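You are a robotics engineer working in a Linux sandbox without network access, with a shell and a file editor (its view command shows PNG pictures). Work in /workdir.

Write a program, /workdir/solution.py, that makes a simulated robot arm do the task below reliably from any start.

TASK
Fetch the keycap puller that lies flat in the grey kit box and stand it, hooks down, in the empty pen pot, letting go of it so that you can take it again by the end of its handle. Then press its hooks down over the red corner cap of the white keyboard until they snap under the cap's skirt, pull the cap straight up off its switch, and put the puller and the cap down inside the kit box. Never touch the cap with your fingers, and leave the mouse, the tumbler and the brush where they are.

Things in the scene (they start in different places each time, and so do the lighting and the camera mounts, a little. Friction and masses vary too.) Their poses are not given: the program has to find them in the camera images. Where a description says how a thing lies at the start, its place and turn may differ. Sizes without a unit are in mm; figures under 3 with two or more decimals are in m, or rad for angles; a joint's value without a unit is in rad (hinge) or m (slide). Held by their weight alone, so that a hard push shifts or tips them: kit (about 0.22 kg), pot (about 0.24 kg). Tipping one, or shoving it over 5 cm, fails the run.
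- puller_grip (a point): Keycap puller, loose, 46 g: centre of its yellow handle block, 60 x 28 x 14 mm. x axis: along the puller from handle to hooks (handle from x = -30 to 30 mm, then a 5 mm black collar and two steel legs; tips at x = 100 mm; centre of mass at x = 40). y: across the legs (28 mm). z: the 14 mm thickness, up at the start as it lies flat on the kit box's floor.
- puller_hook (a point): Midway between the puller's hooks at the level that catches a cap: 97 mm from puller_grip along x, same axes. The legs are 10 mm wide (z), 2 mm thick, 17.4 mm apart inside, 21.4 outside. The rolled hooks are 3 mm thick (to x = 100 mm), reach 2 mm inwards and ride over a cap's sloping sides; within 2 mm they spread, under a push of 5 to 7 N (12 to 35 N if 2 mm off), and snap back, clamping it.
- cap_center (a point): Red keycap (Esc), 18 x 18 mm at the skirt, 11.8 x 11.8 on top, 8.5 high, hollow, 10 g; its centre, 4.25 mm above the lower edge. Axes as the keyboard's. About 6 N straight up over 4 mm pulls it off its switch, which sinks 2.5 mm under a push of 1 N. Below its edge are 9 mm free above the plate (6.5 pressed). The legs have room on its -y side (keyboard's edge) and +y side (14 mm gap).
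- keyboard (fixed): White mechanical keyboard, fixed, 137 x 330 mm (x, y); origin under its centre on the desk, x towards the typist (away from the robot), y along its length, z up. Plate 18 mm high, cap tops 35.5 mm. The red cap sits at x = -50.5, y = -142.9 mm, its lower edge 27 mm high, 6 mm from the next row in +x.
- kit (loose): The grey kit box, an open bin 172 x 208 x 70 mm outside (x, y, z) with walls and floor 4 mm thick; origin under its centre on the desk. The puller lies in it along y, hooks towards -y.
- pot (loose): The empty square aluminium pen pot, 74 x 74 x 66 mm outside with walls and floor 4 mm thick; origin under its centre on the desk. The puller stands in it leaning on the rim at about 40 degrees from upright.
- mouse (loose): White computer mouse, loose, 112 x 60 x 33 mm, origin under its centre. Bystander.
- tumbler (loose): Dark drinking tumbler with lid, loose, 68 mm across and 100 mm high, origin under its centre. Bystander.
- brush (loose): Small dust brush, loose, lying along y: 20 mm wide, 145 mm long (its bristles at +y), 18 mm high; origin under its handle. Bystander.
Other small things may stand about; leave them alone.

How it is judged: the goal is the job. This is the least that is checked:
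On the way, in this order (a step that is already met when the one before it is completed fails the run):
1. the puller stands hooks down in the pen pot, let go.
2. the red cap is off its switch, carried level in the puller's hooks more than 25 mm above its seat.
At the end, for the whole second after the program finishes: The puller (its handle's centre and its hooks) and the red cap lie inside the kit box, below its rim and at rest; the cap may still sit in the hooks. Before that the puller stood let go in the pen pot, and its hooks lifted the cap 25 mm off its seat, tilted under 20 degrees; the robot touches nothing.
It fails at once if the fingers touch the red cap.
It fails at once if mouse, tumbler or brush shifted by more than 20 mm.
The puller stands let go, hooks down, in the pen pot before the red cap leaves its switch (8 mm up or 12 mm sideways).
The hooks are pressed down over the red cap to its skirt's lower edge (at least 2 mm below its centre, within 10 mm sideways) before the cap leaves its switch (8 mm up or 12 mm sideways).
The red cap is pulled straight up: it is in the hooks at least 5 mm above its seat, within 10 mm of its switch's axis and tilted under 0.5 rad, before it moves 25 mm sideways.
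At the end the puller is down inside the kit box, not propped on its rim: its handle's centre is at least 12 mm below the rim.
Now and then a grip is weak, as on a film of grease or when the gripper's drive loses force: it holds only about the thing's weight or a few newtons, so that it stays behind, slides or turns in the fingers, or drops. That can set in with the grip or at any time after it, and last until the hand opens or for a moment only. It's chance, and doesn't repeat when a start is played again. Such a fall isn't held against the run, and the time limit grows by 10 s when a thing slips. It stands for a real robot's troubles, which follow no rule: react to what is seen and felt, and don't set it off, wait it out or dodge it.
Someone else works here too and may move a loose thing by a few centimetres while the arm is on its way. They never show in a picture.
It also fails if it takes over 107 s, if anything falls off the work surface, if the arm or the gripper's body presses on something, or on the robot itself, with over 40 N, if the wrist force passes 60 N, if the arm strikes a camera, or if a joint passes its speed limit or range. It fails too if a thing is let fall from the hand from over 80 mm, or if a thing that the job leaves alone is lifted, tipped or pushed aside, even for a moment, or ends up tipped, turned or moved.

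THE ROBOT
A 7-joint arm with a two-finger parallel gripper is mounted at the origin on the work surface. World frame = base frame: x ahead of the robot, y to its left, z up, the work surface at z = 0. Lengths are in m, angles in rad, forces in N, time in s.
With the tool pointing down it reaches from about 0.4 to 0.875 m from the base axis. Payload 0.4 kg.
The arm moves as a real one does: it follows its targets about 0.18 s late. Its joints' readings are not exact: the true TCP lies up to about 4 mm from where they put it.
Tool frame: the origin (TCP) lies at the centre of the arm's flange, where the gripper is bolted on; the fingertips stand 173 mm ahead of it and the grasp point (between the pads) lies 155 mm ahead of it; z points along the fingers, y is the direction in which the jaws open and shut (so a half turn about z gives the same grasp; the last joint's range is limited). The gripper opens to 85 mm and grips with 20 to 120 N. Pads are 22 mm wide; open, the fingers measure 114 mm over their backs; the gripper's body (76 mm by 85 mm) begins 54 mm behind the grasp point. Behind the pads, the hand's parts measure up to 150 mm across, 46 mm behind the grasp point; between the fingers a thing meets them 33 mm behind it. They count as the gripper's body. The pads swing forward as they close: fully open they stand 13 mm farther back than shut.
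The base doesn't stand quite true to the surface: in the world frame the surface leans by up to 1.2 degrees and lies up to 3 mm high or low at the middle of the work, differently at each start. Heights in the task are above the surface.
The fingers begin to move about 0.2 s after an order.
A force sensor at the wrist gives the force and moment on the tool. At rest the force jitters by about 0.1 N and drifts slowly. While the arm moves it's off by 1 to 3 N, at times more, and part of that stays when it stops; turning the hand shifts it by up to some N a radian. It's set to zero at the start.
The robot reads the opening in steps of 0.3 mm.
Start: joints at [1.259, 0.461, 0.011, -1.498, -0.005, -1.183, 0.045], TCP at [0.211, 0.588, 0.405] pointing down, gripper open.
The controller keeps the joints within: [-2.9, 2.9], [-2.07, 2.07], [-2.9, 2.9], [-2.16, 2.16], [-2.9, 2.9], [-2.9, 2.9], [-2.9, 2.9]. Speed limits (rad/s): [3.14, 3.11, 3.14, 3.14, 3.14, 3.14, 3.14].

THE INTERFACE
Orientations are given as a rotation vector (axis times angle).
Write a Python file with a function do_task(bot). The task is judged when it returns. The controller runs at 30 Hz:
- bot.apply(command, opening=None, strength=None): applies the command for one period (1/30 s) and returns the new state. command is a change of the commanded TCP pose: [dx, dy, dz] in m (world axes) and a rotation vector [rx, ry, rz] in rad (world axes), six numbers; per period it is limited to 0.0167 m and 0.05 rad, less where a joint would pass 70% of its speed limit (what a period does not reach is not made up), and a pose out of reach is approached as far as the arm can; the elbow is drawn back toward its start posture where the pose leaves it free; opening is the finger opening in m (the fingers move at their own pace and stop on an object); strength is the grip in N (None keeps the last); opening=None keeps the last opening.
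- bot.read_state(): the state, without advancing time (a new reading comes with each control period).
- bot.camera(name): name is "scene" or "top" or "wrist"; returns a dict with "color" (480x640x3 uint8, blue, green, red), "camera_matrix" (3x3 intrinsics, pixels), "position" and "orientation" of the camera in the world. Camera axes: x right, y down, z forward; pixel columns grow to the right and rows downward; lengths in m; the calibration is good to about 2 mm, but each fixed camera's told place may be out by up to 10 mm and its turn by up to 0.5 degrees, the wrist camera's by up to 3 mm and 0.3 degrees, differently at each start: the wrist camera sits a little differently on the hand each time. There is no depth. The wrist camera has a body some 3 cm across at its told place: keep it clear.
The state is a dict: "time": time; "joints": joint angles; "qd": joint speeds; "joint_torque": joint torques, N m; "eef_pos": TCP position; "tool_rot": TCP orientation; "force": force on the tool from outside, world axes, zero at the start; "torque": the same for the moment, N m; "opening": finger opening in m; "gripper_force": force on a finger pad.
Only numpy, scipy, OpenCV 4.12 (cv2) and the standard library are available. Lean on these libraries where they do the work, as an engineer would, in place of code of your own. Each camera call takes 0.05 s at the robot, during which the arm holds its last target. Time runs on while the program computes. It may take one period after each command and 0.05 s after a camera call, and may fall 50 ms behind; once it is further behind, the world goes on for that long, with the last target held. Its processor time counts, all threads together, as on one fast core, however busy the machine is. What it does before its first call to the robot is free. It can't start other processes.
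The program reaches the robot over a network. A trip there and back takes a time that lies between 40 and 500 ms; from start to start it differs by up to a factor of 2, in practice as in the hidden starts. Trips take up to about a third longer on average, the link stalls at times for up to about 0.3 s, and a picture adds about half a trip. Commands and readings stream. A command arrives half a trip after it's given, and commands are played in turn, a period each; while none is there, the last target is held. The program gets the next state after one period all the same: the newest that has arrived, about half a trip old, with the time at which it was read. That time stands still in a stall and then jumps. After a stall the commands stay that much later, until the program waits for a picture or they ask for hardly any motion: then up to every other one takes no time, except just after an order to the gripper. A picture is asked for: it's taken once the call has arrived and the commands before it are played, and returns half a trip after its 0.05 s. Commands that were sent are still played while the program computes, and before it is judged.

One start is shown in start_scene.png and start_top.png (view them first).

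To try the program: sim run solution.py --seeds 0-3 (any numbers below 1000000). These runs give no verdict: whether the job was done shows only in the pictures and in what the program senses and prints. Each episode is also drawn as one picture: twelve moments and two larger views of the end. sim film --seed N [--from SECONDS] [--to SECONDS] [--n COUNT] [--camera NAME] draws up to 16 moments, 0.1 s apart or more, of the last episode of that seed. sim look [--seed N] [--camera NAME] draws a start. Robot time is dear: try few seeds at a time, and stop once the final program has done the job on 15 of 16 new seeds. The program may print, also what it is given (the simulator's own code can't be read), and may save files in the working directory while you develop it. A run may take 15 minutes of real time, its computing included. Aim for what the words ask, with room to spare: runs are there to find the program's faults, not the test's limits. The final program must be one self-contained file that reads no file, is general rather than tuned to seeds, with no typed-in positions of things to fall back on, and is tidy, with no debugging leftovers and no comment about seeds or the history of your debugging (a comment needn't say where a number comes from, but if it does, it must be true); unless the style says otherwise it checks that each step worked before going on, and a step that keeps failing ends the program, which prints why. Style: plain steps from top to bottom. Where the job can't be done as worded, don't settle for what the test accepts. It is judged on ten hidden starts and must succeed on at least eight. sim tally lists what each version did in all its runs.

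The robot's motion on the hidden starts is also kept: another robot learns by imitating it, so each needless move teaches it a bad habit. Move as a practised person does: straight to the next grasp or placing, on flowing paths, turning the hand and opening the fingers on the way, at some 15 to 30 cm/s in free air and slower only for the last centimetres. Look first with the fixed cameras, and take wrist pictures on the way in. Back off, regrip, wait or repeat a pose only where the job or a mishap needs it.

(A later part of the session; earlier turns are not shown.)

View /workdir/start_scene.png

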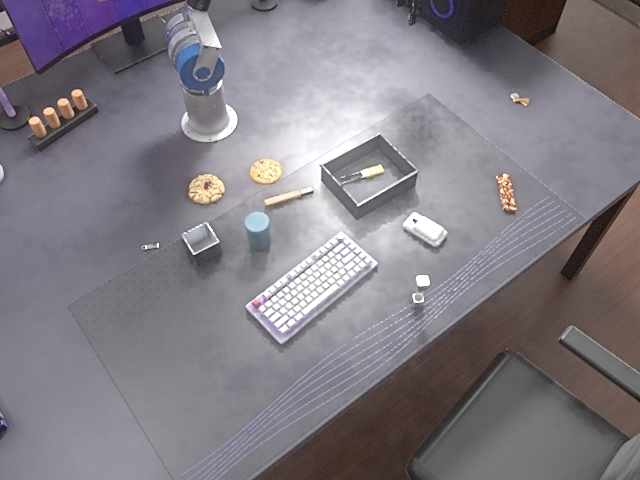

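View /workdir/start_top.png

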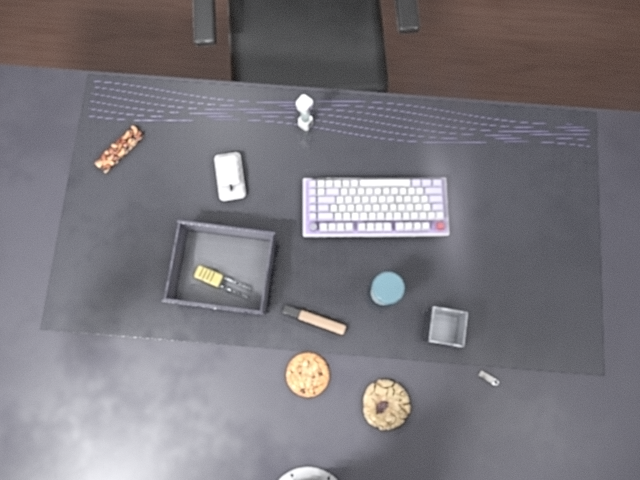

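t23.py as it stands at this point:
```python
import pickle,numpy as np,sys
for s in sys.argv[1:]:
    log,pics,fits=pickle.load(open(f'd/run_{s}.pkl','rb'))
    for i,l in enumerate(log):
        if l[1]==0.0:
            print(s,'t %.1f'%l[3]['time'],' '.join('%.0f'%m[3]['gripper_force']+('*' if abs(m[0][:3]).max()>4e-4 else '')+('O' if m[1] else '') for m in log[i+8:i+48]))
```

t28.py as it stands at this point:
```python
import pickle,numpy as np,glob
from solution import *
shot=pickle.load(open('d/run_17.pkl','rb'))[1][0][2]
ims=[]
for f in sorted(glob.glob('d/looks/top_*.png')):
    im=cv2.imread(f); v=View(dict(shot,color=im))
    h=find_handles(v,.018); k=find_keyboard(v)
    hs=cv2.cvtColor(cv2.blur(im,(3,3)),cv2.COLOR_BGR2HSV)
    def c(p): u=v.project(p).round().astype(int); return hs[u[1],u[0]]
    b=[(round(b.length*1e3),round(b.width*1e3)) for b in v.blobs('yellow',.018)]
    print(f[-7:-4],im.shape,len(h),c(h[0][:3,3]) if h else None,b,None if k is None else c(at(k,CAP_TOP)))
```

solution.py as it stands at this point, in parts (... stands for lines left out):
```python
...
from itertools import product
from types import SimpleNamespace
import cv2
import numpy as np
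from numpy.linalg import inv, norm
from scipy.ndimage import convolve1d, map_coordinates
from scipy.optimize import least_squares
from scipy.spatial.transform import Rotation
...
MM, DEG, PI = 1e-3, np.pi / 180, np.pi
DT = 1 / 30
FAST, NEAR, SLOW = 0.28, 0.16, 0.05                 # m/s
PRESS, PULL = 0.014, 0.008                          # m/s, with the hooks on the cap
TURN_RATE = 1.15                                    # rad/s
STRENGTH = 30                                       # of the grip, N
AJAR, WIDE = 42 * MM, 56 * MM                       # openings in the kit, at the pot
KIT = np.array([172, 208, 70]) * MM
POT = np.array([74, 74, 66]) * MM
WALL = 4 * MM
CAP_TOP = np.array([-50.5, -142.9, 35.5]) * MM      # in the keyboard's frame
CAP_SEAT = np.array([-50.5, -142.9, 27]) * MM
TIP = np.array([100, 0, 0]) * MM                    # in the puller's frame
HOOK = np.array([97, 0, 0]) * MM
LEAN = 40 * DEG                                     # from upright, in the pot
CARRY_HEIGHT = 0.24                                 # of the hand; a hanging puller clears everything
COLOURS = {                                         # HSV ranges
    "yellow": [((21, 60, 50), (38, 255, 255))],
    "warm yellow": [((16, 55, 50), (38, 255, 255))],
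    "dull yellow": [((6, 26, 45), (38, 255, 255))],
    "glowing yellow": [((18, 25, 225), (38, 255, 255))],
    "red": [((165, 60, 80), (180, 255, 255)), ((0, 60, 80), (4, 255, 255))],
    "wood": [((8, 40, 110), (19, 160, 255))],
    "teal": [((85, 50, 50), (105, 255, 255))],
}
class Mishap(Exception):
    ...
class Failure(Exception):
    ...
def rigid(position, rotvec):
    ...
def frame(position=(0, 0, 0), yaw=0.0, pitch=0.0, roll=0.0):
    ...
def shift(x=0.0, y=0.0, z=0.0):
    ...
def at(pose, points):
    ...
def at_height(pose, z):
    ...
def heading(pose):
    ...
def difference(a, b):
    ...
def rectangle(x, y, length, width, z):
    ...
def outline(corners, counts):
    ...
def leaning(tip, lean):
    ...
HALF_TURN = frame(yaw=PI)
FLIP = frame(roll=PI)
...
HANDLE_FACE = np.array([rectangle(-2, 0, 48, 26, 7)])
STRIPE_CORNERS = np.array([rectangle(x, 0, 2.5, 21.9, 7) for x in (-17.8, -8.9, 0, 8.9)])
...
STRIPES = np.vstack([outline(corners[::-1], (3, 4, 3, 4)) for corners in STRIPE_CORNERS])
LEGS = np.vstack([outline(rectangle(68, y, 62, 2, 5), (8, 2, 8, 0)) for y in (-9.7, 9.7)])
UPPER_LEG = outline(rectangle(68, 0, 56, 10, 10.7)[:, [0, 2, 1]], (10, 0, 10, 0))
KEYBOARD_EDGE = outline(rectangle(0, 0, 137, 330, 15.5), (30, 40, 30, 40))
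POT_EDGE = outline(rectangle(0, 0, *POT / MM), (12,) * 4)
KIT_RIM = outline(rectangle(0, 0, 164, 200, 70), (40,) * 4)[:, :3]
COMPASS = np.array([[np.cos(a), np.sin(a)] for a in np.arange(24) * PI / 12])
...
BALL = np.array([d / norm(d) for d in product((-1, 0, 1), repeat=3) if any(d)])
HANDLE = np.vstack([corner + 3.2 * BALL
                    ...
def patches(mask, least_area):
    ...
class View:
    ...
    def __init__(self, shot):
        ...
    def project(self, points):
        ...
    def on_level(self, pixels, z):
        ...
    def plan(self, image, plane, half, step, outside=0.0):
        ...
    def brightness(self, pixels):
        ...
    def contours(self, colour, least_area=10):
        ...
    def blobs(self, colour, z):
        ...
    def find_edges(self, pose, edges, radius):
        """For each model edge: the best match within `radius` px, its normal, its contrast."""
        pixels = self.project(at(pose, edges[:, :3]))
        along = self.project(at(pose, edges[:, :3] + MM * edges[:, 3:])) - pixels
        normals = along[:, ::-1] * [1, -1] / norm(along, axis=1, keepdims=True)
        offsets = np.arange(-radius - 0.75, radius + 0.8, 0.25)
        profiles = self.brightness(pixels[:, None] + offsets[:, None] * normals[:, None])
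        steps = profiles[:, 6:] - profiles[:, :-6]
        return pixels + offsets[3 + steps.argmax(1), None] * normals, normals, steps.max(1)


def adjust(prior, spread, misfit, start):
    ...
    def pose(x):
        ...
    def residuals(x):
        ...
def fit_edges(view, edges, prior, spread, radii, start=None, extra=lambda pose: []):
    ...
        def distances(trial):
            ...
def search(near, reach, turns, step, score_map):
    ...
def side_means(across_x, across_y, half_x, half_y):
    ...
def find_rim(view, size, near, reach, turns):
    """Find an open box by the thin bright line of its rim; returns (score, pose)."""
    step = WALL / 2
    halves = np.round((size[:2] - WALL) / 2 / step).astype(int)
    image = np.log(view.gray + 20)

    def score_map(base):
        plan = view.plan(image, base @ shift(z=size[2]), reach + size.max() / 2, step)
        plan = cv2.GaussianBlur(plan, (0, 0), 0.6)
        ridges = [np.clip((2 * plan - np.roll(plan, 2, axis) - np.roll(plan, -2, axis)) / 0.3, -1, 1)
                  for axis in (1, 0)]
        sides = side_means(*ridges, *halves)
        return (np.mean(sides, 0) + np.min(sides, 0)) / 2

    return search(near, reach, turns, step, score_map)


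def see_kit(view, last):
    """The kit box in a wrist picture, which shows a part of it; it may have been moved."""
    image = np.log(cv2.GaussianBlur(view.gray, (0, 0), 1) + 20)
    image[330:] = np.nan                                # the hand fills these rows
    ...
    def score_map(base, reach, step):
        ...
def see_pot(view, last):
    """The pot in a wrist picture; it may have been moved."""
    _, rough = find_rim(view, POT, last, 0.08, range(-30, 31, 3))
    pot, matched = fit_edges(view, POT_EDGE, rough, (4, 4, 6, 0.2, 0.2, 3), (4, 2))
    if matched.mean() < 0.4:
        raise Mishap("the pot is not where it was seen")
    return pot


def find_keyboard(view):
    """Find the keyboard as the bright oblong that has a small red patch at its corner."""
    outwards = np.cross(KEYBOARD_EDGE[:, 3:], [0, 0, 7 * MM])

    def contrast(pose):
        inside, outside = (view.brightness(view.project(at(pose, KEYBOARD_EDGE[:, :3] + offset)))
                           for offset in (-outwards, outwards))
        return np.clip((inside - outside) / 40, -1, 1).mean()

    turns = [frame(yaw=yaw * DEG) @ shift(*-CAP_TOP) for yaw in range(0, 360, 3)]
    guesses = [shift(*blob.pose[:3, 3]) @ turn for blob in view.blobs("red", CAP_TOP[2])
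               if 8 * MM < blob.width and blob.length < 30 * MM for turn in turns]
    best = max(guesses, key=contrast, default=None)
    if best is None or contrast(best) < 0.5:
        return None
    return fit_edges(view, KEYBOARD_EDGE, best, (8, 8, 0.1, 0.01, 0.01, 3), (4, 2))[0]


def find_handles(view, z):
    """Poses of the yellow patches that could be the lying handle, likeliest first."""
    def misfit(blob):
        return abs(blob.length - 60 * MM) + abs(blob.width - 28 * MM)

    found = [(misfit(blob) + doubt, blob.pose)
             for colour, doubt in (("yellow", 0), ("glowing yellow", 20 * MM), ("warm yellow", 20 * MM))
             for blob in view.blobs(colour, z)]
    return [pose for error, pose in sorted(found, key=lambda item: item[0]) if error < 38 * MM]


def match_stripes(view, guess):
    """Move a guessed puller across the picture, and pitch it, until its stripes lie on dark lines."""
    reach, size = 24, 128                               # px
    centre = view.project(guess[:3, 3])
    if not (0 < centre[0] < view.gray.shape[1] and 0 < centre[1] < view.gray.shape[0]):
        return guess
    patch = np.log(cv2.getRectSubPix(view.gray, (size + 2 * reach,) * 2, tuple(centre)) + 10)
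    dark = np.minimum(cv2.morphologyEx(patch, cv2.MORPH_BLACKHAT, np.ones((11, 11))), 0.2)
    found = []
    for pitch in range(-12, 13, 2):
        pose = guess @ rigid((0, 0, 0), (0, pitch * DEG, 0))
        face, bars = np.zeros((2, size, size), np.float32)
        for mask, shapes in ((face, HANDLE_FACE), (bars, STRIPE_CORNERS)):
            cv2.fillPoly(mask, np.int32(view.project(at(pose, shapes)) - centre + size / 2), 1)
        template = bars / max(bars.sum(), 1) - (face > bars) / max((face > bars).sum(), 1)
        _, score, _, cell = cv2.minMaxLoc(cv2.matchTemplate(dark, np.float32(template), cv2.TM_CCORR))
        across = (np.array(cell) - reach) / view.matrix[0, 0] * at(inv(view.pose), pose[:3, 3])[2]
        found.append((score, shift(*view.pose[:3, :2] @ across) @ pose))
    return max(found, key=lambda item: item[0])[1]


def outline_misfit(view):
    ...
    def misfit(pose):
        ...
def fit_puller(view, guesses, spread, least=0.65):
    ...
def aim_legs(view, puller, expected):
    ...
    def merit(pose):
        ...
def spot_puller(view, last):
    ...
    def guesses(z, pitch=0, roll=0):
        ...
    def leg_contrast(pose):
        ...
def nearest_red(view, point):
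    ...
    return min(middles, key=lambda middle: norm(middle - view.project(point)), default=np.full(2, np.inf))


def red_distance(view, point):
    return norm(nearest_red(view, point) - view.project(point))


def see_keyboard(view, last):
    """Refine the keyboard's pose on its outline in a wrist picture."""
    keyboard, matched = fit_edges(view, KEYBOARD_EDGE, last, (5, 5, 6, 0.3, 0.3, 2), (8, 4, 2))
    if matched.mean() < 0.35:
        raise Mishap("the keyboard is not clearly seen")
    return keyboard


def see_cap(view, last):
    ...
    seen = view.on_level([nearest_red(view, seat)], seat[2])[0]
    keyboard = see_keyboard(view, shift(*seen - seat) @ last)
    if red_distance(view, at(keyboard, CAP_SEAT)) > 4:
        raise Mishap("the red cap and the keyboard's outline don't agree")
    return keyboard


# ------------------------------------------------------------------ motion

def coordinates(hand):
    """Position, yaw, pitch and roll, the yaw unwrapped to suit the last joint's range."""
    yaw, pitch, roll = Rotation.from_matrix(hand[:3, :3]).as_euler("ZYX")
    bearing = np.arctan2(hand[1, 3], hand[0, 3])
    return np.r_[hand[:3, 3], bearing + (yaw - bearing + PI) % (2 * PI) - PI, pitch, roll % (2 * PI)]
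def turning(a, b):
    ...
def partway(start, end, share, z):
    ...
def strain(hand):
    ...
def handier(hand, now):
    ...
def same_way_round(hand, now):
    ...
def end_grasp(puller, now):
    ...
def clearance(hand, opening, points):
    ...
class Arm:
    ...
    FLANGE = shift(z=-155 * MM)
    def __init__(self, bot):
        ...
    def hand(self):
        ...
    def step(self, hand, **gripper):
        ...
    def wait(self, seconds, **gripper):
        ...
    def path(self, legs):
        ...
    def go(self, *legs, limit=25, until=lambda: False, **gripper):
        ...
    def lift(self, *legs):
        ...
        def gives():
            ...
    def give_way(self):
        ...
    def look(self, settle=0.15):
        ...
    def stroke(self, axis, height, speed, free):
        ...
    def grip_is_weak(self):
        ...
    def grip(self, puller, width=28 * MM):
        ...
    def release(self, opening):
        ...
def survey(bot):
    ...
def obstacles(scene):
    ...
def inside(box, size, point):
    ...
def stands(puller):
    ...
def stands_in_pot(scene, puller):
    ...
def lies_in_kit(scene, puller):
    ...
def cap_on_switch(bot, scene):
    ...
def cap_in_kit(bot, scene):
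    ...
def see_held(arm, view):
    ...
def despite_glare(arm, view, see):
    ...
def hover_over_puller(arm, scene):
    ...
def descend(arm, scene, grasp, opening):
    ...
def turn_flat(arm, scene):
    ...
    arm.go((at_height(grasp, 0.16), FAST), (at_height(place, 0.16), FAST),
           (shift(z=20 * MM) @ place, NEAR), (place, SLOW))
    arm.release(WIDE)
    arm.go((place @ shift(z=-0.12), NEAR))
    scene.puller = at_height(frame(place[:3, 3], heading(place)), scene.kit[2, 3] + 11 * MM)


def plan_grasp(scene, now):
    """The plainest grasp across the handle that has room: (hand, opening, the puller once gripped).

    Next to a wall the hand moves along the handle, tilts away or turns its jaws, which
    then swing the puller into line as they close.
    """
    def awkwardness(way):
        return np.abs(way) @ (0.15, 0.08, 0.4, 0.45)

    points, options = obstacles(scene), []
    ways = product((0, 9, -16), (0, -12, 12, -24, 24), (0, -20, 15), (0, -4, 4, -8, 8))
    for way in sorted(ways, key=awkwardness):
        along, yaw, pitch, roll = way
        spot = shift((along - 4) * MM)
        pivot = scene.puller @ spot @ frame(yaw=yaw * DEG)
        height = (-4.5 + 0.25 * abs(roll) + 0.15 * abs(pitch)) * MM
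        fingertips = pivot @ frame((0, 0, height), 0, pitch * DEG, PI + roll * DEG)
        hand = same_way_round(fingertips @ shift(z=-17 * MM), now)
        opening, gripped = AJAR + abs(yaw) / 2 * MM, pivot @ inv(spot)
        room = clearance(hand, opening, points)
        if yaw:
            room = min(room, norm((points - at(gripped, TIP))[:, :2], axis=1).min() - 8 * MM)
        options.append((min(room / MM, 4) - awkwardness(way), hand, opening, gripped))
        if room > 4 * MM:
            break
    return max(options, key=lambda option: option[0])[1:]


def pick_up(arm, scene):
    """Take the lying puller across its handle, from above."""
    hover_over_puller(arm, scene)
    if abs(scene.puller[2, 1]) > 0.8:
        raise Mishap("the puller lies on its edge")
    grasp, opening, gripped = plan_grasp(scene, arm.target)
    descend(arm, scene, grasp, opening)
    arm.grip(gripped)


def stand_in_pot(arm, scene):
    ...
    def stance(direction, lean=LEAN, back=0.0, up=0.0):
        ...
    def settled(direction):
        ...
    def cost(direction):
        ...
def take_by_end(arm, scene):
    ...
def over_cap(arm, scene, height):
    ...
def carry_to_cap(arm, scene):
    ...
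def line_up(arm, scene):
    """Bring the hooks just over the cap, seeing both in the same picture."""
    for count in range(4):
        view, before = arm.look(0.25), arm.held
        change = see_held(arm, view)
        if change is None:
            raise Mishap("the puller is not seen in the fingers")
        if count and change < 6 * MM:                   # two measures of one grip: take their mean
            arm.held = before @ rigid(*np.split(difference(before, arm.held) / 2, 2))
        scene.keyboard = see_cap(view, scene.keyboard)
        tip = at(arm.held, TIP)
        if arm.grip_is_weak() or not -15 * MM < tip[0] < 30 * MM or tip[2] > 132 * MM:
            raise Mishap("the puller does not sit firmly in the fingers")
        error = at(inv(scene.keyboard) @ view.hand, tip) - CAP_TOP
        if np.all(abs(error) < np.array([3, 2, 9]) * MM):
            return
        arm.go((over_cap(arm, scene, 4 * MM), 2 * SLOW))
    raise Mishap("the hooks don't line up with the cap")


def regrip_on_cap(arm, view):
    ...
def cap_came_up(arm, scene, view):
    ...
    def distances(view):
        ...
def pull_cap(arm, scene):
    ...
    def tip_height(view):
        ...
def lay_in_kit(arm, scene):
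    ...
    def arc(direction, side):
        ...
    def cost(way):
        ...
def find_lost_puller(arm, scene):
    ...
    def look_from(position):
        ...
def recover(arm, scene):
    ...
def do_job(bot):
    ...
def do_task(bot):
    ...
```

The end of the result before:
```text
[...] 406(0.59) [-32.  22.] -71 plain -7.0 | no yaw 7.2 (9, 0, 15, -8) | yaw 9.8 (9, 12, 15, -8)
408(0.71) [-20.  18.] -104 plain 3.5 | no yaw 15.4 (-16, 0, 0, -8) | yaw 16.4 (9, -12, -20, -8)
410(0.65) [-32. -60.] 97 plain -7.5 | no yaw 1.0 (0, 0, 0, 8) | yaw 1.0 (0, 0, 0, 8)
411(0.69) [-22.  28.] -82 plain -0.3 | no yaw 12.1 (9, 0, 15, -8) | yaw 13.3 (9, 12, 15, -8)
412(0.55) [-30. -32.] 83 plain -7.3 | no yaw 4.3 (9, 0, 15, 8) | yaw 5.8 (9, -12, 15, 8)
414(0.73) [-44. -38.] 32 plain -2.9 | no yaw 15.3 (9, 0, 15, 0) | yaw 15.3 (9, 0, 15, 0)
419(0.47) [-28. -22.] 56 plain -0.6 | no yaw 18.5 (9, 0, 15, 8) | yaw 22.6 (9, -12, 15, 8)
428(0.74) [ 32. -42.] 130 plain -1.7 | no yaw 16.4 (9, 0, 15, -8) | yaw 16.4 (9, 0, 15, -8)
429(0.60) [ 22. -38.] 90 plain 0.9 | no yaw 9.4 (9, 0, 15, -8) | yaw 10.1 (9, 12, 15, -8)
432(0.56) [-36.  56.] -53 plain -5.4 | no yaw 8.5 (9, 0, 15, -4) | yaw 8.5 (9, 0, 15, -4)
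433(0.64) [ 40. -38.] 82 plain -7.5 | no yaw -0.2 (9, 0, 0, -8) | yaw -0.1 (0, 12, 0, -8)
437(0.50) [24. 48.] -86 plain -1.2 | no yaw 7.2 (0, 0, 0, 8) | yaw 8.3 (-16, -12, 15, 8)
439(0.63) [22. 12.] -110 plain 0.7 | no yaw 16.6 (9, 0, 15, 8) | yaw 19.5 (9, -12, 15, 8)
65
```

```bash
cd /workdir && cat > t32.py <<'E'
import pickle,numpy as np
from solution import *
np.set_printoptions(suppress=True,precision=1,linewidth=200)
_,P,F=pickle.load(open('d/run_506.pkl','rb'));v=View(P[3][2])
c=np.array([[350,151],[426,232],[277,230]])
for z in (.056,.066): q=v.on_level(c,z);print(q*1e3,norm(q[0]-q[1]),norm(q[0]-q[2]),np.degrees(np.arctan2(*(q[0]-q[1])[1::-1])))
s,p=find_rim(v,POT,frame((.6118,-.34,-.01),15*DEG),.08,range(-30,31,3));print(s,heading(p)/DEG)
pl=v.plan(v.gray,p@shift(z=.066),.06,.002);print(pl[30].round(),pl[:,30].round(),sep='\n')
cv2.imwrite('m.png',np.hstack([cv2.cvtColor(np.uint8(cv2.resize(pl,(600,600),interpolation=0)),8),cv2.resize(v.bgr[120:320,250:450],(600,600))]))
E
python3 t32.py
```

View /workdir/m.png

```text
[[ 623.3 -326.    56. ]
 [ 644.  -405.8   56. ]
 [ 548.5 -348.9   56. ]] 0.08248689420771818 0.07819367137745788 104.57141714006842
[[ 622.8 -325.3   66. ]
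 [ 642.8 -402.1   66. ]
 [ 551.  -347.4   66. ]] 0.07927323750695885 0.07514727693634399 104.57141714006849
0.3557210862636566 14.999999999999998
[102.  99. 100.  99.  98.  98.  95.  78. 227. 242. 169. 172. 168. 205. 235. 237. 213. 167. 149. 157. 157. 160. 173. 180. 180. 182. 187. 186. 183. 181. 181. 182. 181. 179. 173. 172. 170. 164. 162.
 157. 147. 143. 147. 138. 133. 135. 205. 239.  87.  98. 101.  99. 101.  99. 104. 104. 105. 105. 105. 106. 105.]
[ 75.  76.  76.  74.  74.  70.  64. 123. 209. 229. 144. 199. 227. 231. 233. 235. 237. 214. 128. 188. 176. 189. 198. 194. 197. 199. 190. 189. 183. 180. 181. 182. 180. 175. 171. 171. 171. 167. 169.
 168. 161. 161. 149. 154. 146. 136. 244. 230. 104. 107. 104. 104. 112. 113. 107. 116. 117. 116. 121. 121. 122.]
```

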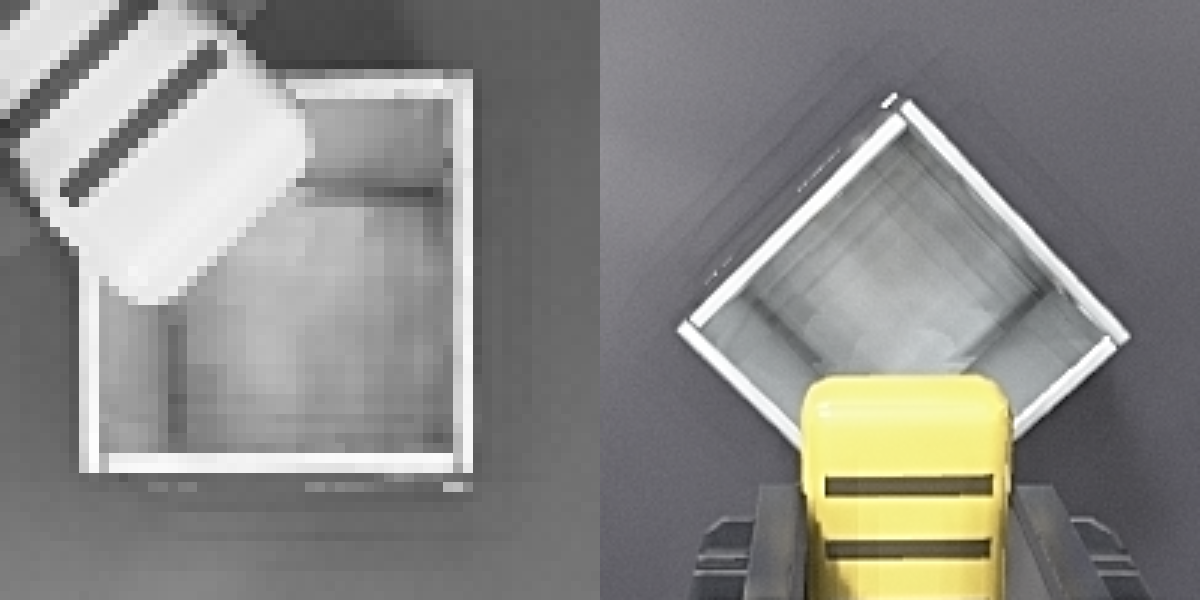

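```bash
cd /workdir && cat >> t32.py <<'E'
np.set_printoptions(precision=2)
for z in (0,.005,.01,.015):
    b=frame((.5965,-.3745,z),15*DEG)
    plan=cv2.GaussianBlur(v.plan(np.log(v.gray+20),b@shift(z=.066),.06,.002),(0,0),.6)
    r=[np.clip((2*plan-np.roll(plan,2,a)-np.roll(plan,-2,a))/.3,-1,1) for a in (1,0)]
    print(z,r[0][13:48].mean(0)[[*range(9,16),*range(45,52)]],r[1][:,13:48].mean(1)[[*range(9,16),*range(45,52)]],find_rim(v,POT,b,.08,range(-30,31,3))[0])
    p,m=fit_edges(v,POT_EDGE,b,(4,4,6,.2,.2,3),(4,2));print('   ',p[:3,3]*1e3,m.mean())
E
python3 t32.py | tail -8
```

```text
0 [-0.36 -0.44  0.62  0.63  0.3  -0.31  0.   -0.57 -1.   -0.23  1.    1.   -1.   -1.  ] [-0.48 -0.44  0.65  0.63  0.21 -0.32 -0.01 -0.25 -0.95 -0.84  1.    1.   -0.88 -0.96] 0.2667239308357239
    [ 597.   -371.79    9.81] 0.7708333333333334
0.005 [ 0.02 -0.4  -0.41  0.61  0.65 -0.03 -0.3  -0.56 -0.97 -0.03  1.    0.98 -1.   -1.  ] [ 0.06 -0.45 -0.41  0.68  0.66  0.18 -0.3  -0.24 -0.84 -0.85  1.    1.   -0.54 -0.96] 0.24935834109783173
    [ 596.99 -371.79    9.92] 0.7708333333333334
0.01 [ 0.08 -0.19 -0.43 -0.39  0.63  0.64 -0.11 -0.54 -0.93  0.18  1.    0.9  -1.   -0.99] [ 0.12  0.01 -0.49 -0.45  0.67  0.66  0.14 -0.11 -0.57 -0.91  0.77  1.    0.56 -0.96] 0.6973813772201538
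    [ 596.96 -371.74   10.18] 0.7708333333333334
0.015 [ 0.07  0.05 -0.38 -0.43  0.47  0.61  0.45 -0.52 -0.89  0.4   0.98  0.72 -0.98 -0.94] [ 0.    0.13  0.   -0.49 -0.44  0.65  0.68  0.03 -0.32 -0.91 -0.17  0.99  0.96 -0.96] 0.728585958480835
    [ 596.96 -371.69   10.49] 0.8958333333333334
```

```bash
cd /workdir && cp solution.py d/v24.py && python3 - <<'E'
s=open('solution.py').read()
def rep(a,b,n=1):
    global s
    assert s.count(a)==n,(a,s.count(a))
    s=s.replace(a,b)
rep('''    step = WALL / 2
    halves = np.round((size[:2] - WALL) / 2 / step).astype(int)
''','''    halves = np.round((size[:2] - WALL) / WALL).astype(int)
    step = (size[0] - WALL) / 2 / halves[0]             # about half a wall
''')
rep('reach + size.max() / 2, step)','reach + size.max() / 2 + WALL, step)')
rep('''    """The pot in a wrist picture; it may have been moved."""
    _, rough = find_rim(view, POT, last, 0.08, range(-30, 31, 3))
''','''    """The pot in a wrist picture; it may have been moved, and the desk may lie high or low."""
    _, rough = max((find_rim(view, POT, at_height(last, z * MM), 0.07, range(-30, 31, 3))
                    for z in (-10, 0, 10)), key=lambda item: item[0])
''')
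a=s[s.index('def plan_grasp('):s.index('def pick_up(')]
rep(a,'''def plan_grasp(scene, now):
    """The plainest grasp across the handle that has room: (hand, opening).

    Next to a wall the hand moves along the handle, tilts away or opens less.
    """
    def awkwardness(way):
        return np.abs(way) @ (0.15, 0.4, 0.45, 0.4)

    points, options = obstacles(scene), []
    for way in sorted(product((0, 9, -16), (0, -20, 15), (0, -4, 4, -8, 8), (0, 5)), key=awkwardness):
        along, pitch, roll, narrowing = way
        height = -4.5 + 0.25 * abs(roll) + 0.15 * abs(pitch)
        fingertips = frame(((along - 4) * MM, 0, height * MM), 0, pitch * DEG, PI + roll * DEG)
        hand = same_way_round(scene.puller @ fingertips @ shift(z=-17 * MM), now)
        opening = AJAR - narrowing * MM
        room = clearance(hand, opening, points)
        options.append((min(room / MM, 4) - awkwardness(way), hand, opening))
        if room > 4 * MM:
            break
    return max(options, key=lambda option: option[0])[1:]


''')
rep('''    grasp, opening, gripped = plan_grasp(scene, arm.target)
    descend(arm, scene, grasp, opening)
    arm.grip(gripped)
''','''    descend(arm, scene, *plan_grasp(scene, arm.target))
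    arm.grip(scene.puller)
''')
open('solution.py','w').write(s)
E
cat > t33.py <<'E'
import pickle,numpy as np,sys,glob,time
from multiprocessing import Pool
from types import SimpleNamespace as N
from solution import *
sys.path.insert(0,'d'); import v24
np.set_printoptions(suppress=True,precision=0)
E=np.vstack([STRIPES,LEGS])
def d(p,q): return 999 if p is None else norm(at(p,TIP)-at(q,TIP))*1e3
def one(s):
    rng=np.random.default_rng(int(s));U=lambda *a:rng.uniform(-1,1,len(a))*a
    log,pics,fits=pickle.load(open(f'd/run_{s}.pkl','rb'));out=[]
    for x in fits:
        if pics[x[0]][0]!='wrist' or (s=='206' and x[0]<4 and len(x[1])==len(E)) or x[4].mean()<.1: continue
        sh=pics[x[0]][2];st=pics[x[0]][3];T=x[3]
        for rep in range(6):
            h=rng.uniform(0,.15);v=View(dict(sh,color=np.uint8(np.clip(sh['color']*(1+U(.03,.02,.03))*(1-h)+200*h,0,255))));t=time.process_time()
            try:
                if len(x[1])==len(KEYBOARD_EDGE):
                    k='K';u=U(14,14,10,2);g=frame(at(T,CAP_TOP)+u[:3]*MM,heading(T)+u[3]*DEG)@shift(*-CAP_TOP)
                    if red_distance(v,at(T,CAP_SEAT))>3: continue
                    r=see_cap(v,g);e=norm(at(r,CAP_TOP)-at(T,CAP_TOP))*1e3
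                elif len(x[1])==len(POT_EDGE):
                    k='O';u=U(45,45,14,20);dz=u[2]*MM-T[2,3]
                    v=View(dict(sh,color=v.bgr,position=np.array(sh['position'])+(0,0,dz)));T2=shift(z=dz)@T
                    r=see_pot(v,frame((*(T[:2,3]+u[:2]*MM),0),heading(T)+u[3]*DEG));e=norm((r-T2)[:3,3])*1e3
                elif len(x[1])==120:
                    k='B';u=U(40,40,4,10);r=see_kit(v,frame(T[:3,3]+u[:3]*MM,heading(T)+u[3]*DEG));e=norm((r-T)[:2,3])*1e3
                elif st['opening']<0.033:
                    k='H';v.hand=rigid(st['eef_pos'],st['tool_rot'])@shift(z=.155);u=U(6,2.5,4,7,10,2.5)
                    a=N(held=inv(v.hand)@T@rigid(u[:3]*MM,u[3:]*DEG)); r=see_held(a,v); e=d(None if r is None else v.hand@a.held,T)
                elif T[2,0]<-.5: k='P';u=U(10,20,10,12,6,12);e=d(fit_puller(v,[T@rigid(u[:3]*MM,u[3:]*DEG)],(8,8,8,8,5,8),least=.72),T)
                else: k='S';u=U(14);e=d(spot_puller(v,frame((*T[:2,3],T[2,3]+u[0]*MM))),T)
            except (Mishap,Failure) as m: e=999
            out.append((k,s,x[0],e,u,time.process_time()-t))
    return out
if __name__=='__main__':
    R=sum(Pool(4).map(one,'0 2 4 5 6 7 8 10 11 12 13 14 15 16 17 105 206 300 301 506 507'.split()),[])
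    for k,lim in zip('SHPKOB',(12,6,14,3,4,5)):
        r=[x for x in R if x[0]==k];b=[x for x in r if x[3]>lim]
        print(k,len(r),'med %.1f'%np.median([x[3] for x in r]),'t %.2f'%np.median([x[5] for x in r]),'bad',len(b),'lost',sum(x[3]==999 for x in r))
        for x in sorted(b,key=lambda x:-x[3])[:9]: print('    %s:%d=%.0f %s'%x[1:5])
    _,P,F=pickle.load(open('d/run_506.pkl','rb'));print(see_pot(View(P[3][2]),frame((.6118,-.34,0),15*DEG))[:3,3]*1e3)
    shot=P[0][2];o=[]
    for f in sorted(glob.glob('d/looks/top_*.png')):
        bot=N(camera=lambda n:dict(shot,color=cv2.imread(f)))
        try: a,b=survey(bot),v24.survey(bot);o.append('%.0f/%.0f/%d'%(norm((a.pot-b.pot)[:3,3])*1e3,norm((a.kit-b.kit)[:3,3])*1e3,len(a.bystanders)))
        except Exception as e: o.append(f[-7:-4]+repr(type(e)))
    print(*o)
E
python3 t33.py
```

```text
S 264 med 0.4 t 0.05 bad 0 lost 0
H 534 med 0.6 t 0.06 bad 3 lost 1
    301:4=999 [-1. -0. -3. -1. -7.  2.]
    5:3=7 [ 1.  1. -2.  7.  5.  2.]
    17:3=6 [-6.  2.  0.  1. -8. -2.]
P 120 med 1.1 t 0.06 bad 2 lost 2
    11:4=999 [ -0. -15.   0.   9.  -4. -12.]
    11:4=999 [ -9. -11.  -2.   6.   1. -11.]
K 216 med 0.3 t 0.03 bad 22 lost 5
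    4:5=999 [-2.  8.  9. -2.]
    5:6=999 [ 11.  -6. -10.  -1.]
    5:6=999 [ -2.  10. -10.  -1.]
    12:6=999 [-8. -1. 10. -1.]
    16:6=999 [ 13. -11.   4.  -1.]
    301:7=26 [13.  2. -8.  1.]
    105:5=24 [11. -7. -9.  2.]
    7:5=23 [ 6. -1. -9.  2.]
    8:6=21 [  1.  13. -10.   1.]
O 132 med 0.1 t 0.03 bad 0 lost 0
B 234 med 1.1 t 0.06 bad 0 lost 0
[ 597. -372.   10.]
0/0/152 1/0/112 1/0/152 1/0/152 1/0/152 1/0/152 406<class 'solution.Failure'> 0/0/152 1/0/152 0/0/152 1/0/152 2/0/152 1/0/152 1/0/152 2/0/152 1/0/112 1/0/112 1/0/152 1/0/152 1/0/152 1/0/152 1/0/152 0/0/152 0/0/152 1/0/152 1/0/112 2/0/152 1/0/152 1/0/152 0/0/112 1/0/152 2/0/112 1/0/152 0/0/152 434<class 'solution.Failure'> 1/0/152 2/0/152 1/0/112 1/0/112 1/0/152
```

```bash
cd /workdir && python3 - <<'E'
s=open('solution.py').read()
def rep(a,b,n=1):
    global s
    assert s.count(a)==n,(a,s.count(a))
    s=s.replace(a,b)
a=s[s.index('def see_keyboard('):s.index('# ------------------------------------------------------------------ motion')]
rep(a,'''def see_keyboard(view, *guesses):
    """Fit the keyboard's outline to a wrist picture, from whichever guess matches best."""
    fits = [fit_edges(view, KEYBOARD_EDGE, guess, (5, 5, 6, 0.3, 0.3, 2), (6, 3, 2)) for guess in guesses]
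    keyboard, matched = max(fits, key=lambda fit: fit[1].sum())
    if matched.mean() < 0.35:
        raise Mishap("the keyboard is not clearly seen")
    return keyboard


def see_cap(view, last, rough):
    """The keyboard's pose, found from the red cap on it and checked against the cap again.

    If the last pose is `rough`, it may be off in height as well.
    """
    seat = at(last, CAP_SEAT)
    if red_distance(view, seat) > 50:
        raise Failure("the red cap is not seen on the keyboard")
    pixel = nearest_red(view, seat)
    seats = [view.on_level([pixel], seat[2] + rise * MM)[0] for rise in ((0, -4, 4, -8, 8) if rough else (0,))]
    keyboard = see_keyboard(view, *(shift(*seen - seat) @ last for seen in seats))
    if red_distance(view, at(keyboard, CAP_SEAT)) > 4:
        raise Mishap("the red cap and the keyboard's outline don't agree")
    return keyboard


''')
rep('see_cap(view, scene.keyboard)','see_cap(view, scene.keyboard, rough=count == 0)')
open('solution.py','w').write(s)
E
cat > t34.py <<'E'
import pickle,numpy as np,sys,glob,time
from multiprocessing import Pool
from solution import *
np.set_printoptions(suppress=True,precision=1)
def one(s):
    rng=np.random.default_rng(int(s));U=lambda *a:rng.uniform(-1,1,len(a))*a
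    log,pics,fits=pickle.load(open(f'd/run_{s}.pkl','rb'));out=[]
    for x in fits:
        if pics[x[0]][0]!='wrist' or len(x[1])!=len(KEYBOARD_EDGE): continue
        sh=pics[x[0]][2];T=x[3]
        for rep in range(10):
            h=rng.uniform(0,.15);v=View(dict(sh,color=np.uint8(np.clip(sh['color']*(1+U(.03,.02,.03))*(1-h)+200*h,0,255))));t=time.process_time()
            u=U(14,14,10,1.5);g=frame(at(T,CAP_TOP)+u[:3]*MM,heading(T)+u[3]*DEG)@shift(*-CAP_TOP)
            if red_distance(v,at(T,CAP_SEAT))>3: continue
            try: r=see_cap(v,g,True);e=norm(at(r,CAP_TOP)-at(T,CAP_TOP))*1e3
            except (Mishap,Failure): e=999
            out.append((s,x[0],e,u,time.process_time()-t))
    return out
if __name__=='__main__':
    r=sum(Pool(4).map(one,'2 4 5 6 7 8 10 11 12 13 14 15 16 17 105 206 301'.split()),[])
    b=[x for x in r if x[2]>2.5];print(len(r),np.median([x[2] for x in r]),np.median([x[4] for x in r]),len(b))
    for x in sorted(b,key=lambda x:-x[2])[:12]: print('    %s:%d=%.0f %s'%x[:4])
    for cam in (506,17,10,12):
      shot=pickle.load(open(f'd/run_{cam}.pkl','rb'))[1][0][2]
      for n in (406,434):
        v=View(dict(shot,color=cv2.imread(f'd/looks/top_{n}.png')));h=find_handles(v,.018);k=find_keyboard(v)
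        print(cam,n,v.pose[:3,3]*1e3,v.matrix[0,0].round(),len(h),k is not None,find_rim(v,KIT,shift(*h[0][:2,3]),.09,range(-90,90,3))[0],find_rim(v,POT,shift(.6,0),.65,range(-45,45,6))[0])
E
python3 t34.py
```

```text
360 0.3025611852364471 0.08746632399999976 13
    14:5=18 [-12.7  -7.6  -8.5   0.9]
    14:5=18 [ 4.8 -9.8 -8.9  1.3]
    13:6=17 [ 0.9 -6.3 -7.7  1.2]
    7:9=17 [ 7.2 -8.7 -4.7  0.1]
    13:6=16 [ 4.1  0.7 -4.3  0.6]
    13:6=16 [8.7 0.2 0.1 1.3]
    13:6=16 [-6.  -0.1 -7.6 -0.2]
    17:6=16 [-1.4 -1.6 -4.6 -0.4]
    14:6=16 [ 5.2 12.5 -9.7  0.5]
    14:6=16 [  3.5 -13.2  -9.   -1. ]
    14:6=16 [-2.9 -8.6 -1.7  0.2]
    12:6=15 [-12.4 -13.7  -7.5   1.3]
506 406 [ 334.1   30.3 1200.5] 526.0 3 True 0.2370976358652115 0.8630639314651489
506 434 [ 334.1   30.3 1200.5] 526.0 3 True 0.24561689794063568 0.8311945199966431
17 406 [ 319.     2.9 1202.9] 526.0 3 True 0.5940802097320557 0.971449613571167
17 434 [ 319.     2.9 1202.9] 526.0 3 True 0.696800947189331 0.895386815071106
10 406 [ 335.3  -26.9 1199.2] 526.0 3 True 0.7540283799171448 0.9834761023521423
10 434 [ 335.3  -26.9 1199.2] 526.0 3 True 0.7193053960800171 0.9715075492858887
12 406 [ 313.1   17.1 1177. ] 526.0 3 True 0.27833306789398193 0.9857717156410217
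12 434 [ 313.1   17.1 1177. ] 526.0 3 True 0.2368156462907791 0.961463212966919
```

```bash
cd /workdir && python3 - <<'E'
s=open('solution.py').read()
def rep(a,b,n=1):
    global s
    assert s.count(a)==n,(a,s.count(a))
    s=s.replace(a,b)
rep('''    """Fit the keyboard's outline to a wrist picture, from whichever guess matches best."""
    fits = [fit_edges(view, KEYBOARD_EDGE, guess, (5, 5, 6, 0.3, 0.3, 2), (6, 3, 2)) for guess in guesses]
    keyboard, matched = max(fits, key=lambda fit: fit[1].sum())
''','''    """Fit the keyboard's outline to a wrist picture, from whichever guess suits it best."""
    def contrast(fit):                                  # unlike a row of keys, it has only desk beyond it
        frame_band, *beyond = (keyboard_band(view, fit[0], offset * MM) for offset in (-1.2, 2, 4, 6))
        return np.maximum(frame_band - np.max(beyond, 0), 0).mean()

    fits = [fit_edges(view, KEYBOARD_EDGE, guess, (5, 5, 6, 0.3, 0.3, 2), (6, 3, 2)) for guess in guesses]
    keyboard, matched = max(fits, key=contrast)
''')
rep('''def find_keyboard(view):
    """Find the keyboard as the bright oblong that has a small red patch at its corner."""
    outwards = np.cross(KEYBOARD_EDGE[:, 3:], [0, 0, 7 * MM])

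    def contrast(pose):
        inside, outside = (view.brightness(view.project(at(pose, KEYBOARD_EDGE[:, :3] + offset)))
                           for offset in (-outwards, outwards))
        return np.clip((inside - outside) / 40, -1, 1).mean()
''','''def keyboard_band(view, keyboard, offset):
    """The brightness all round the keyboard, `offset` outside its outline."""
    outwards = np.cross(KEYBOARD_EDGE[:, 3:], [0, 0, offset])
    return view.brightness(view.project(at(keyboard, KEYBOARD_EDGE[:, :3] + outwards)))


def find_keyboard(view):
    """Find the keyboard as the bright oblong that has a small red patch at its corner."""
    def contrast(pose):
        steps = keyboard_band(view, pose, -7 * MM) - keyboard_band(view, pose, 7 * MM)
        return np.clip(steps / 40, -1, 1).mean()
''')
rep('''    seats = [view.on_level([pixel], seat[2] + rise * MM)[0] for rise in ((0, -4, 4, -8, 8) if rough else (0,))]
''','''    rises = (-8, -4, 0, 4, 8) if rough else (0,)
    seats = [view.on_level([pixel], seat[2] + rise * MM)[0] for rise in rises]
''')
rep('''    return search(near, reach, turns, step, score_map)
''','''    found = []
    for rise in (0, 10 * MM, -10 * MM):                 # the desk may lie high or low
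        found.append(search(shift(z=rise) @ near, reach, turns, step, score_map))
        if found[-1][0] > 0.55:
            break
    return max(found, key=lambda item: item[0])
''')
rep('''    """The pot in a wrist picture; it may have been moved, and the desk may lie high or low."""
    _, rough = max((find_rim(view, POT, at_height(last, z * MM), 0.07, range(-30, 31, 3))
                    for z in (-10, 0, 10)), key=lambda item: item[0])
''','''    """The pot in a wrist picture; it may have been moved."""
    _, rough = find_rim(view, POT, at_height(last, 0), 0.07, range(-30, 31, 3))
''')
open('solution.py','w').write(s)
E
python3 t34.py; sed -i 's/r=see_cap(v,g);/r=see_cap(v,g,True);/' t33.py; python3 t33.py
```

```text
360 0.3191522452985326 0.08800017899999979 7
    6:6=20 [-9.1 13.9  1.   1.1]
    6:6=20 [12.7 -2.8 -6.3 -0.6]
    6:6=20 [-7.   6.4 -9.8 -0.3]
    6:6=19 [ -1.1 -10.5   1.7   1.4]
    14:5=18 [ 4.8 -9.8 -8.9  1.3]
    12:6=15 [-12.4 -13.7  -7.5   1.3]
    206:12=3 [-5.3 -7.5 -4.2  0.3]
506 406 [ 334.1   30.3 1200.5] 526.0 3 True 0.3839804530143738 0.8630639314651489
506 434 [ 334.1   30.3 1200.5] 526.0 3 True 0.42748206853866577 0.8311945199966431
17 406 [ 319.     2.9 1202.9] 526.0 3 True 0.5940802097320557 0.971449613571167
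17 434 [ 319.     2.9 1202.9] 526.0 3 True 0.696800947189331 0.895386815071106
10 406 [ 335.3  -26.9 1199.2] 526.0 3 True 0.7540283799171448 0.9834761023521423
10 434 [ 335.3  -26.9 1199.2] 526.0 3 True 0.7193053960800171 0.9715075492858887
12 406 [ 313.1   17.1 1177. ] 526.0 3 True 0.39322319626808167 0.9857717156410217
12 434 [ 313.1   17.1 1177. ] 526.0 3 True 0.433967262506485 0.961463212966919
S 264 med 0.4 t 0.06 bad 0 lost 0
H 534 med 0.6 t 0.06 bad 3 lost 1
    301:4=999 [-1. -0. -3. -1. -7.  2.]
    5:3=7 [ 1.  1. -2.  7.  5.  2.]
    17:3=6 [-6.  2.  0.  1. -8. -2.]
P 120 med 1.1 t 0.06 bad 2 lost 2
    11:4=999 [ -0. -15.   0.   9.  -4. -12.]
    11:4=999 [ -9. -11.  -2.   6.   1. -11.]
K 216 med 0.3 t 0.09 bad 7 lost 0
    105:5=24 [11. -7. -9.  2.]
    7:5=23 [ 6. -1. -9.  2.]
    6:6=20 [ 7. -4. -1.  2.]
    6:6=20 [  4. -14.  -6.  -0.]
    6:6=20 [-2.  6. -7. -0.]
    6:6=19 [ 3. -1. -1.  1.]
    13:6=16 [  5. -13.  -9.   2.]
O 132 med 0.1 t 0.02 bad 0 lost 0
B 234 med 1.1 t 0.06 bad 0 lost 0
[ 597. -372.   10.]
0/0/152 1/10/112 1/10/152 1/0/152 1/0/152 1/0/152 406<class 'v24.Failure'> 0/0/152 1/0/152 0/10/152 1/10/152 2/0/152 1/0/152 1/10/152 2/10/152 1/10/112 1/10/112 1/11/152 1/0/152 1/0/152 1/0/152 1/0/152 0/0/152 0/11/152 1/0/152 1/39/112 2/0/152 1/0/152 1/0/152 0/10/112 1/0/152 2/0/112 1/0/152 0/10/152 434<class 'v24.Failure'> 1/0/152 2/10/152 1/0/112 1/0/112 1/0/152
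```

```bash
cd /workdir && cat > t35.py <<'E'
import pickle,numpy as np
from solution import *
np.set_printoptions(suppress=True,precision=1);ims=[]
for s,i,u in ((6,6,(3,-1,-1,1)),(105,5,(11,-7,-9,1.9)),(13,6,(5,-13,-9,1.9))):
    _,P,F=pickle.load(open(f'd/run_{s}.pkl','rb'));v=View(P[i][2]);T=[x for x in F if x[0]==i and len(x[1])==len(KEYBOARD_EDGE)][0][3]
    g=frame(at(T,CAP_TOP)+np.array(u[:3])*MM,heading(T)+u[3]*DEG)@shift(*-CAP_TOP);seat=at(g,CAP_SEAT);px=nearest_red(v,seat)
    x=cv2.resize(v.bgr[:280,:400],None,fx=1.6,fy=1.6,interpolation=cv2.INTER_CUBIC);fits=[]
    for r in (-8,-4,0,4,8):
        p,m=fit_edges(v,KEYBOARD_EDGE,shift(*v.on_level([px],seat[2]+r*MM)[0]-seat)@g,(5,5,6,.3,.3,2),(6,3,2));fits.append(p)
        a,*b=(keyboard_band(v,p,o*MM) for o in (-1.2,2,4,6))
        print(s,r,(at(p,CAP_TOP)-at(T,CAP_TOP))*1e3,[int(k.sum()) for k in np.split(m,[30,70,100])],'%.1f'%np.maximum(a-np.max(b,0),0).mean(),'red %.1f'%red_distance(v,at(p,CAP_SEAT)))
    for p,c in ((T,(0,255,0)),(fits[0],(0,0,255))):
        for q in (v.project(at(p,KEYBOARD_EDGE[:,:3]))+.5)*1.6-.5: cv2.circle(x,tuple(int(round(a)) for a in q),1,c,-1)
    ims.append(x)
cv2.imwrite('m.png',np.hstack(ims))
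shot=pickle.load(open('d/run_506.pkl','rb'))[1][0][2];v=View(dict(shot,color=cv2.imread('d/looks/top_425.png')));h=find_handles(v,.018)
import sys;sys.path.insert(0,'d');import v24
for f in (find_rim,v24.find_rim): s,k=f(v,KIT,shift(*h[0][:2,3]),.09,range(-90,90,3));print(s,k[:3,3]*1e3,heading(k)/DEG)
E
python3 t35.py
```

View /workdir/m.png

```text
6 -8 [ -6.4  -2.2 -18.4] [30, 34, 2, 40] 81.2 red 2.1
6 -4 [ -6.3  -2.2 -18.2] [29, 35, 2, 40] 81.3 red 2.1
6 0 [0.  0.  0.1] [30, 37, 3, 40] 79.6 red 0.3
6 4 [0.  0.  0.1] [30, 37, 3, 40] 79.5 red 0.3
6 8 [0.  0.  0.1] [30, 38, 3, 40] 79.5 red 0.4
105 -8 [ -7.6  -4.  -22.2] [29, 28, 7, 39] 64.0 red 1.8
105 -4 [ -7.7  -4.1 -22.4] [29, 28, 6, 39] 64.6 red 1.8
105 0 [-9.1 -1.8 -8.7] [28, 30, 5, 1] 34.2 red 7.1
105 4 [ 0.6 -2.6 -3.4] [8, 13, 4, 8] 32.5 red 3.5
105 8 [ 0.9 -2.  -0.9] [8, 11, 2, 8] 31.9 red 2.8
13 -8 [ -4.5  -2.  -15.7] [30, 30, 2, 39] 55.0 red 2.3
13 -4 [ -4.5  -2.  -15.6] [30, 33, 2, 39] 55.1 red 2.3
13 0 [ -4.5  -2.  -15.6] [30, 32, 2, 39] 54.9 red 2.3
13 4 [ -4.5  -2.  -15.6] [30, 33, 1, 39] 54.7 red 2.3
13 8 [ 0.8 -2.  -0. ] [8, 15, 7, 5] 28.3 red 2.4
0.3280521333217621 [379.7 364.4 -10. ] -3.0
0.26523417234420776 [377.7 326.4   0. ] -3.0
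```

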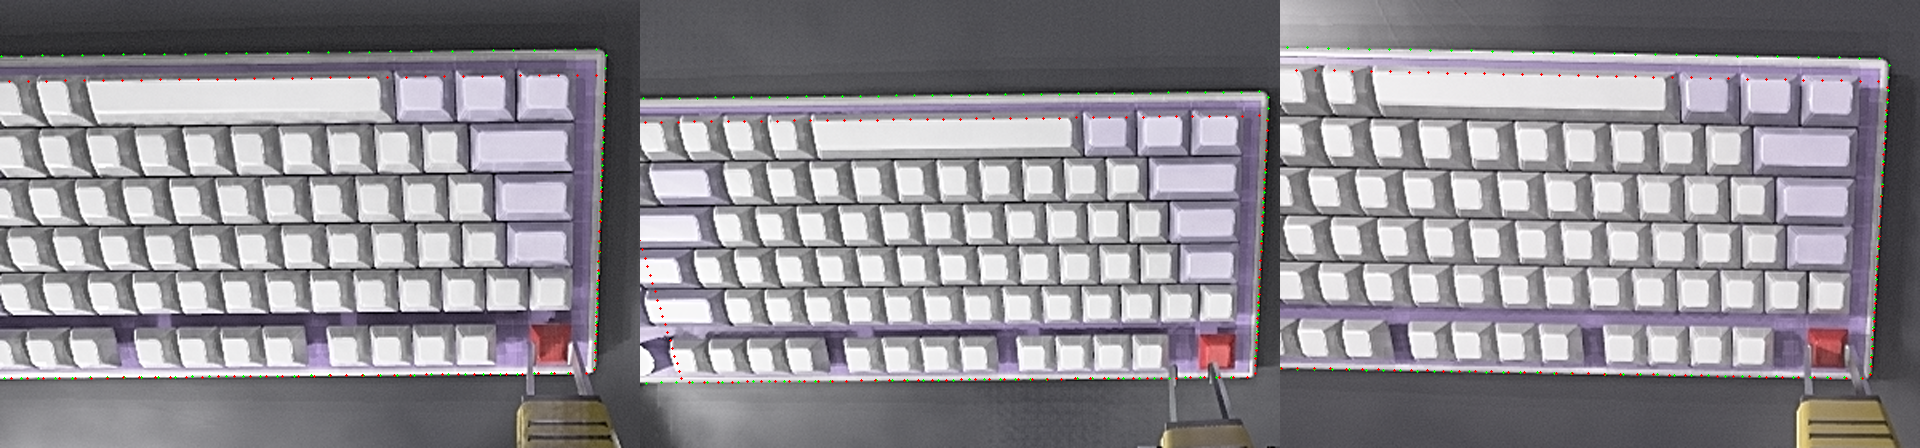

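```bash
cd /workdir && python3 - <<'E'
s=open('solution.py').read();o=open('d/v24.py').read()
def rep(a,b,n=1):
    global s
    assert s.count(a)==n,(a,s.count(a))
    s=s.replace(a,b)
M='# ------------------------------------------------------------------ motion'
rep(s[s.index('def see_keyboard('):s.index(M)],o[o.index('def see_keyboard('):o.index(M)])
rep(s[s.index('def keyboard_band('):s.index('def find_handles(')],o[o.index('def find_keyboard('):o.index('def find_handles(')])
rep('see_cap(view, scene.keyboard, rough=count == 0)','see_cap(view, scene.keyboard)')
rep('(5, 5, 6, 0.3, 0.3, 2), (8, 4, 2))','(5, 5, 6, 0.3, 0.3, 2), (20, 8, 3, 2))')
rep('''        """For each model edge: the best match within `radius` px, its normal, its contrast."""
''','''        """For each model edge: the best match within `radius` px, its normal, its contrast.

        A wide search takes the first clear edge from the darker side.
        """
''')
rep('''        steps = profiles[:, 6:] - profiles[:, :-6]
''','''        steps = np.minimum(profiles[:, 6:] - profiles[:, :-6], 20 if radius > 4 else 255)
''')
open('solution.py','w').write(s)
E
sed -i 's/see_cap(v,g,True)/see_cap(v,g)/' t33.py t34.py; sed -i 's/U(14,14,10,1.5)/U(14,14,13,2)/' t34.py; python3 t34.py | head -12; python3 t33.py | grep -A4 '^K'
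```

```text
360 0.24761418068579322 0.032232177500000014 2
    5:6=999 [ -8.   -8.3 -11.7  -1.1]
    13:5=17 [  6.7  -5.  -11.1   1.8]
506 406 [ 334.1   30.3 1200.5] 526.0 3 True 0.3839804530143738 0.8630639314651489
506 434 [ 334.1   30.3 1200.5] 526.0 3 True 0.42748206853866577 0.8311945199966431
17 406 [ 319.     2.9 1202.9] 526.0 3 True 0.5940802097320557 0.971449613571167
17 434 [ 319.     2.9 1202.9] 526.0 3 True 0.696800947189331 0.895386815071106
10 406 [ 335.3  -26.9 1199.2] 526.0 3 True 0.7540283799171448 0.9834761023521423
10 434 [ 335.3  -26.9 1199.2] 526.0 3 True 0.7193053960800171 0.9715075492858887
12 406 [ 313.1   17.1 1177. ] 526.0 3 True 0.39322319626808167 0.9857717156410217
12 434 [ 313.1   17.1 1177. ] 526.0 3 True 0.433967262506485 0.961463212966919
K 216 med 0.3 t 0.03 bad 1 lost 1
    5:6=999 [ 11.  -6. -10.  -1.]
O 132 med 0.1 t 0.02 bad 0 lost 0
B 234 med 1.1 t 0.06 bad 0 lost 0
[ 597. -372.   10.]
```

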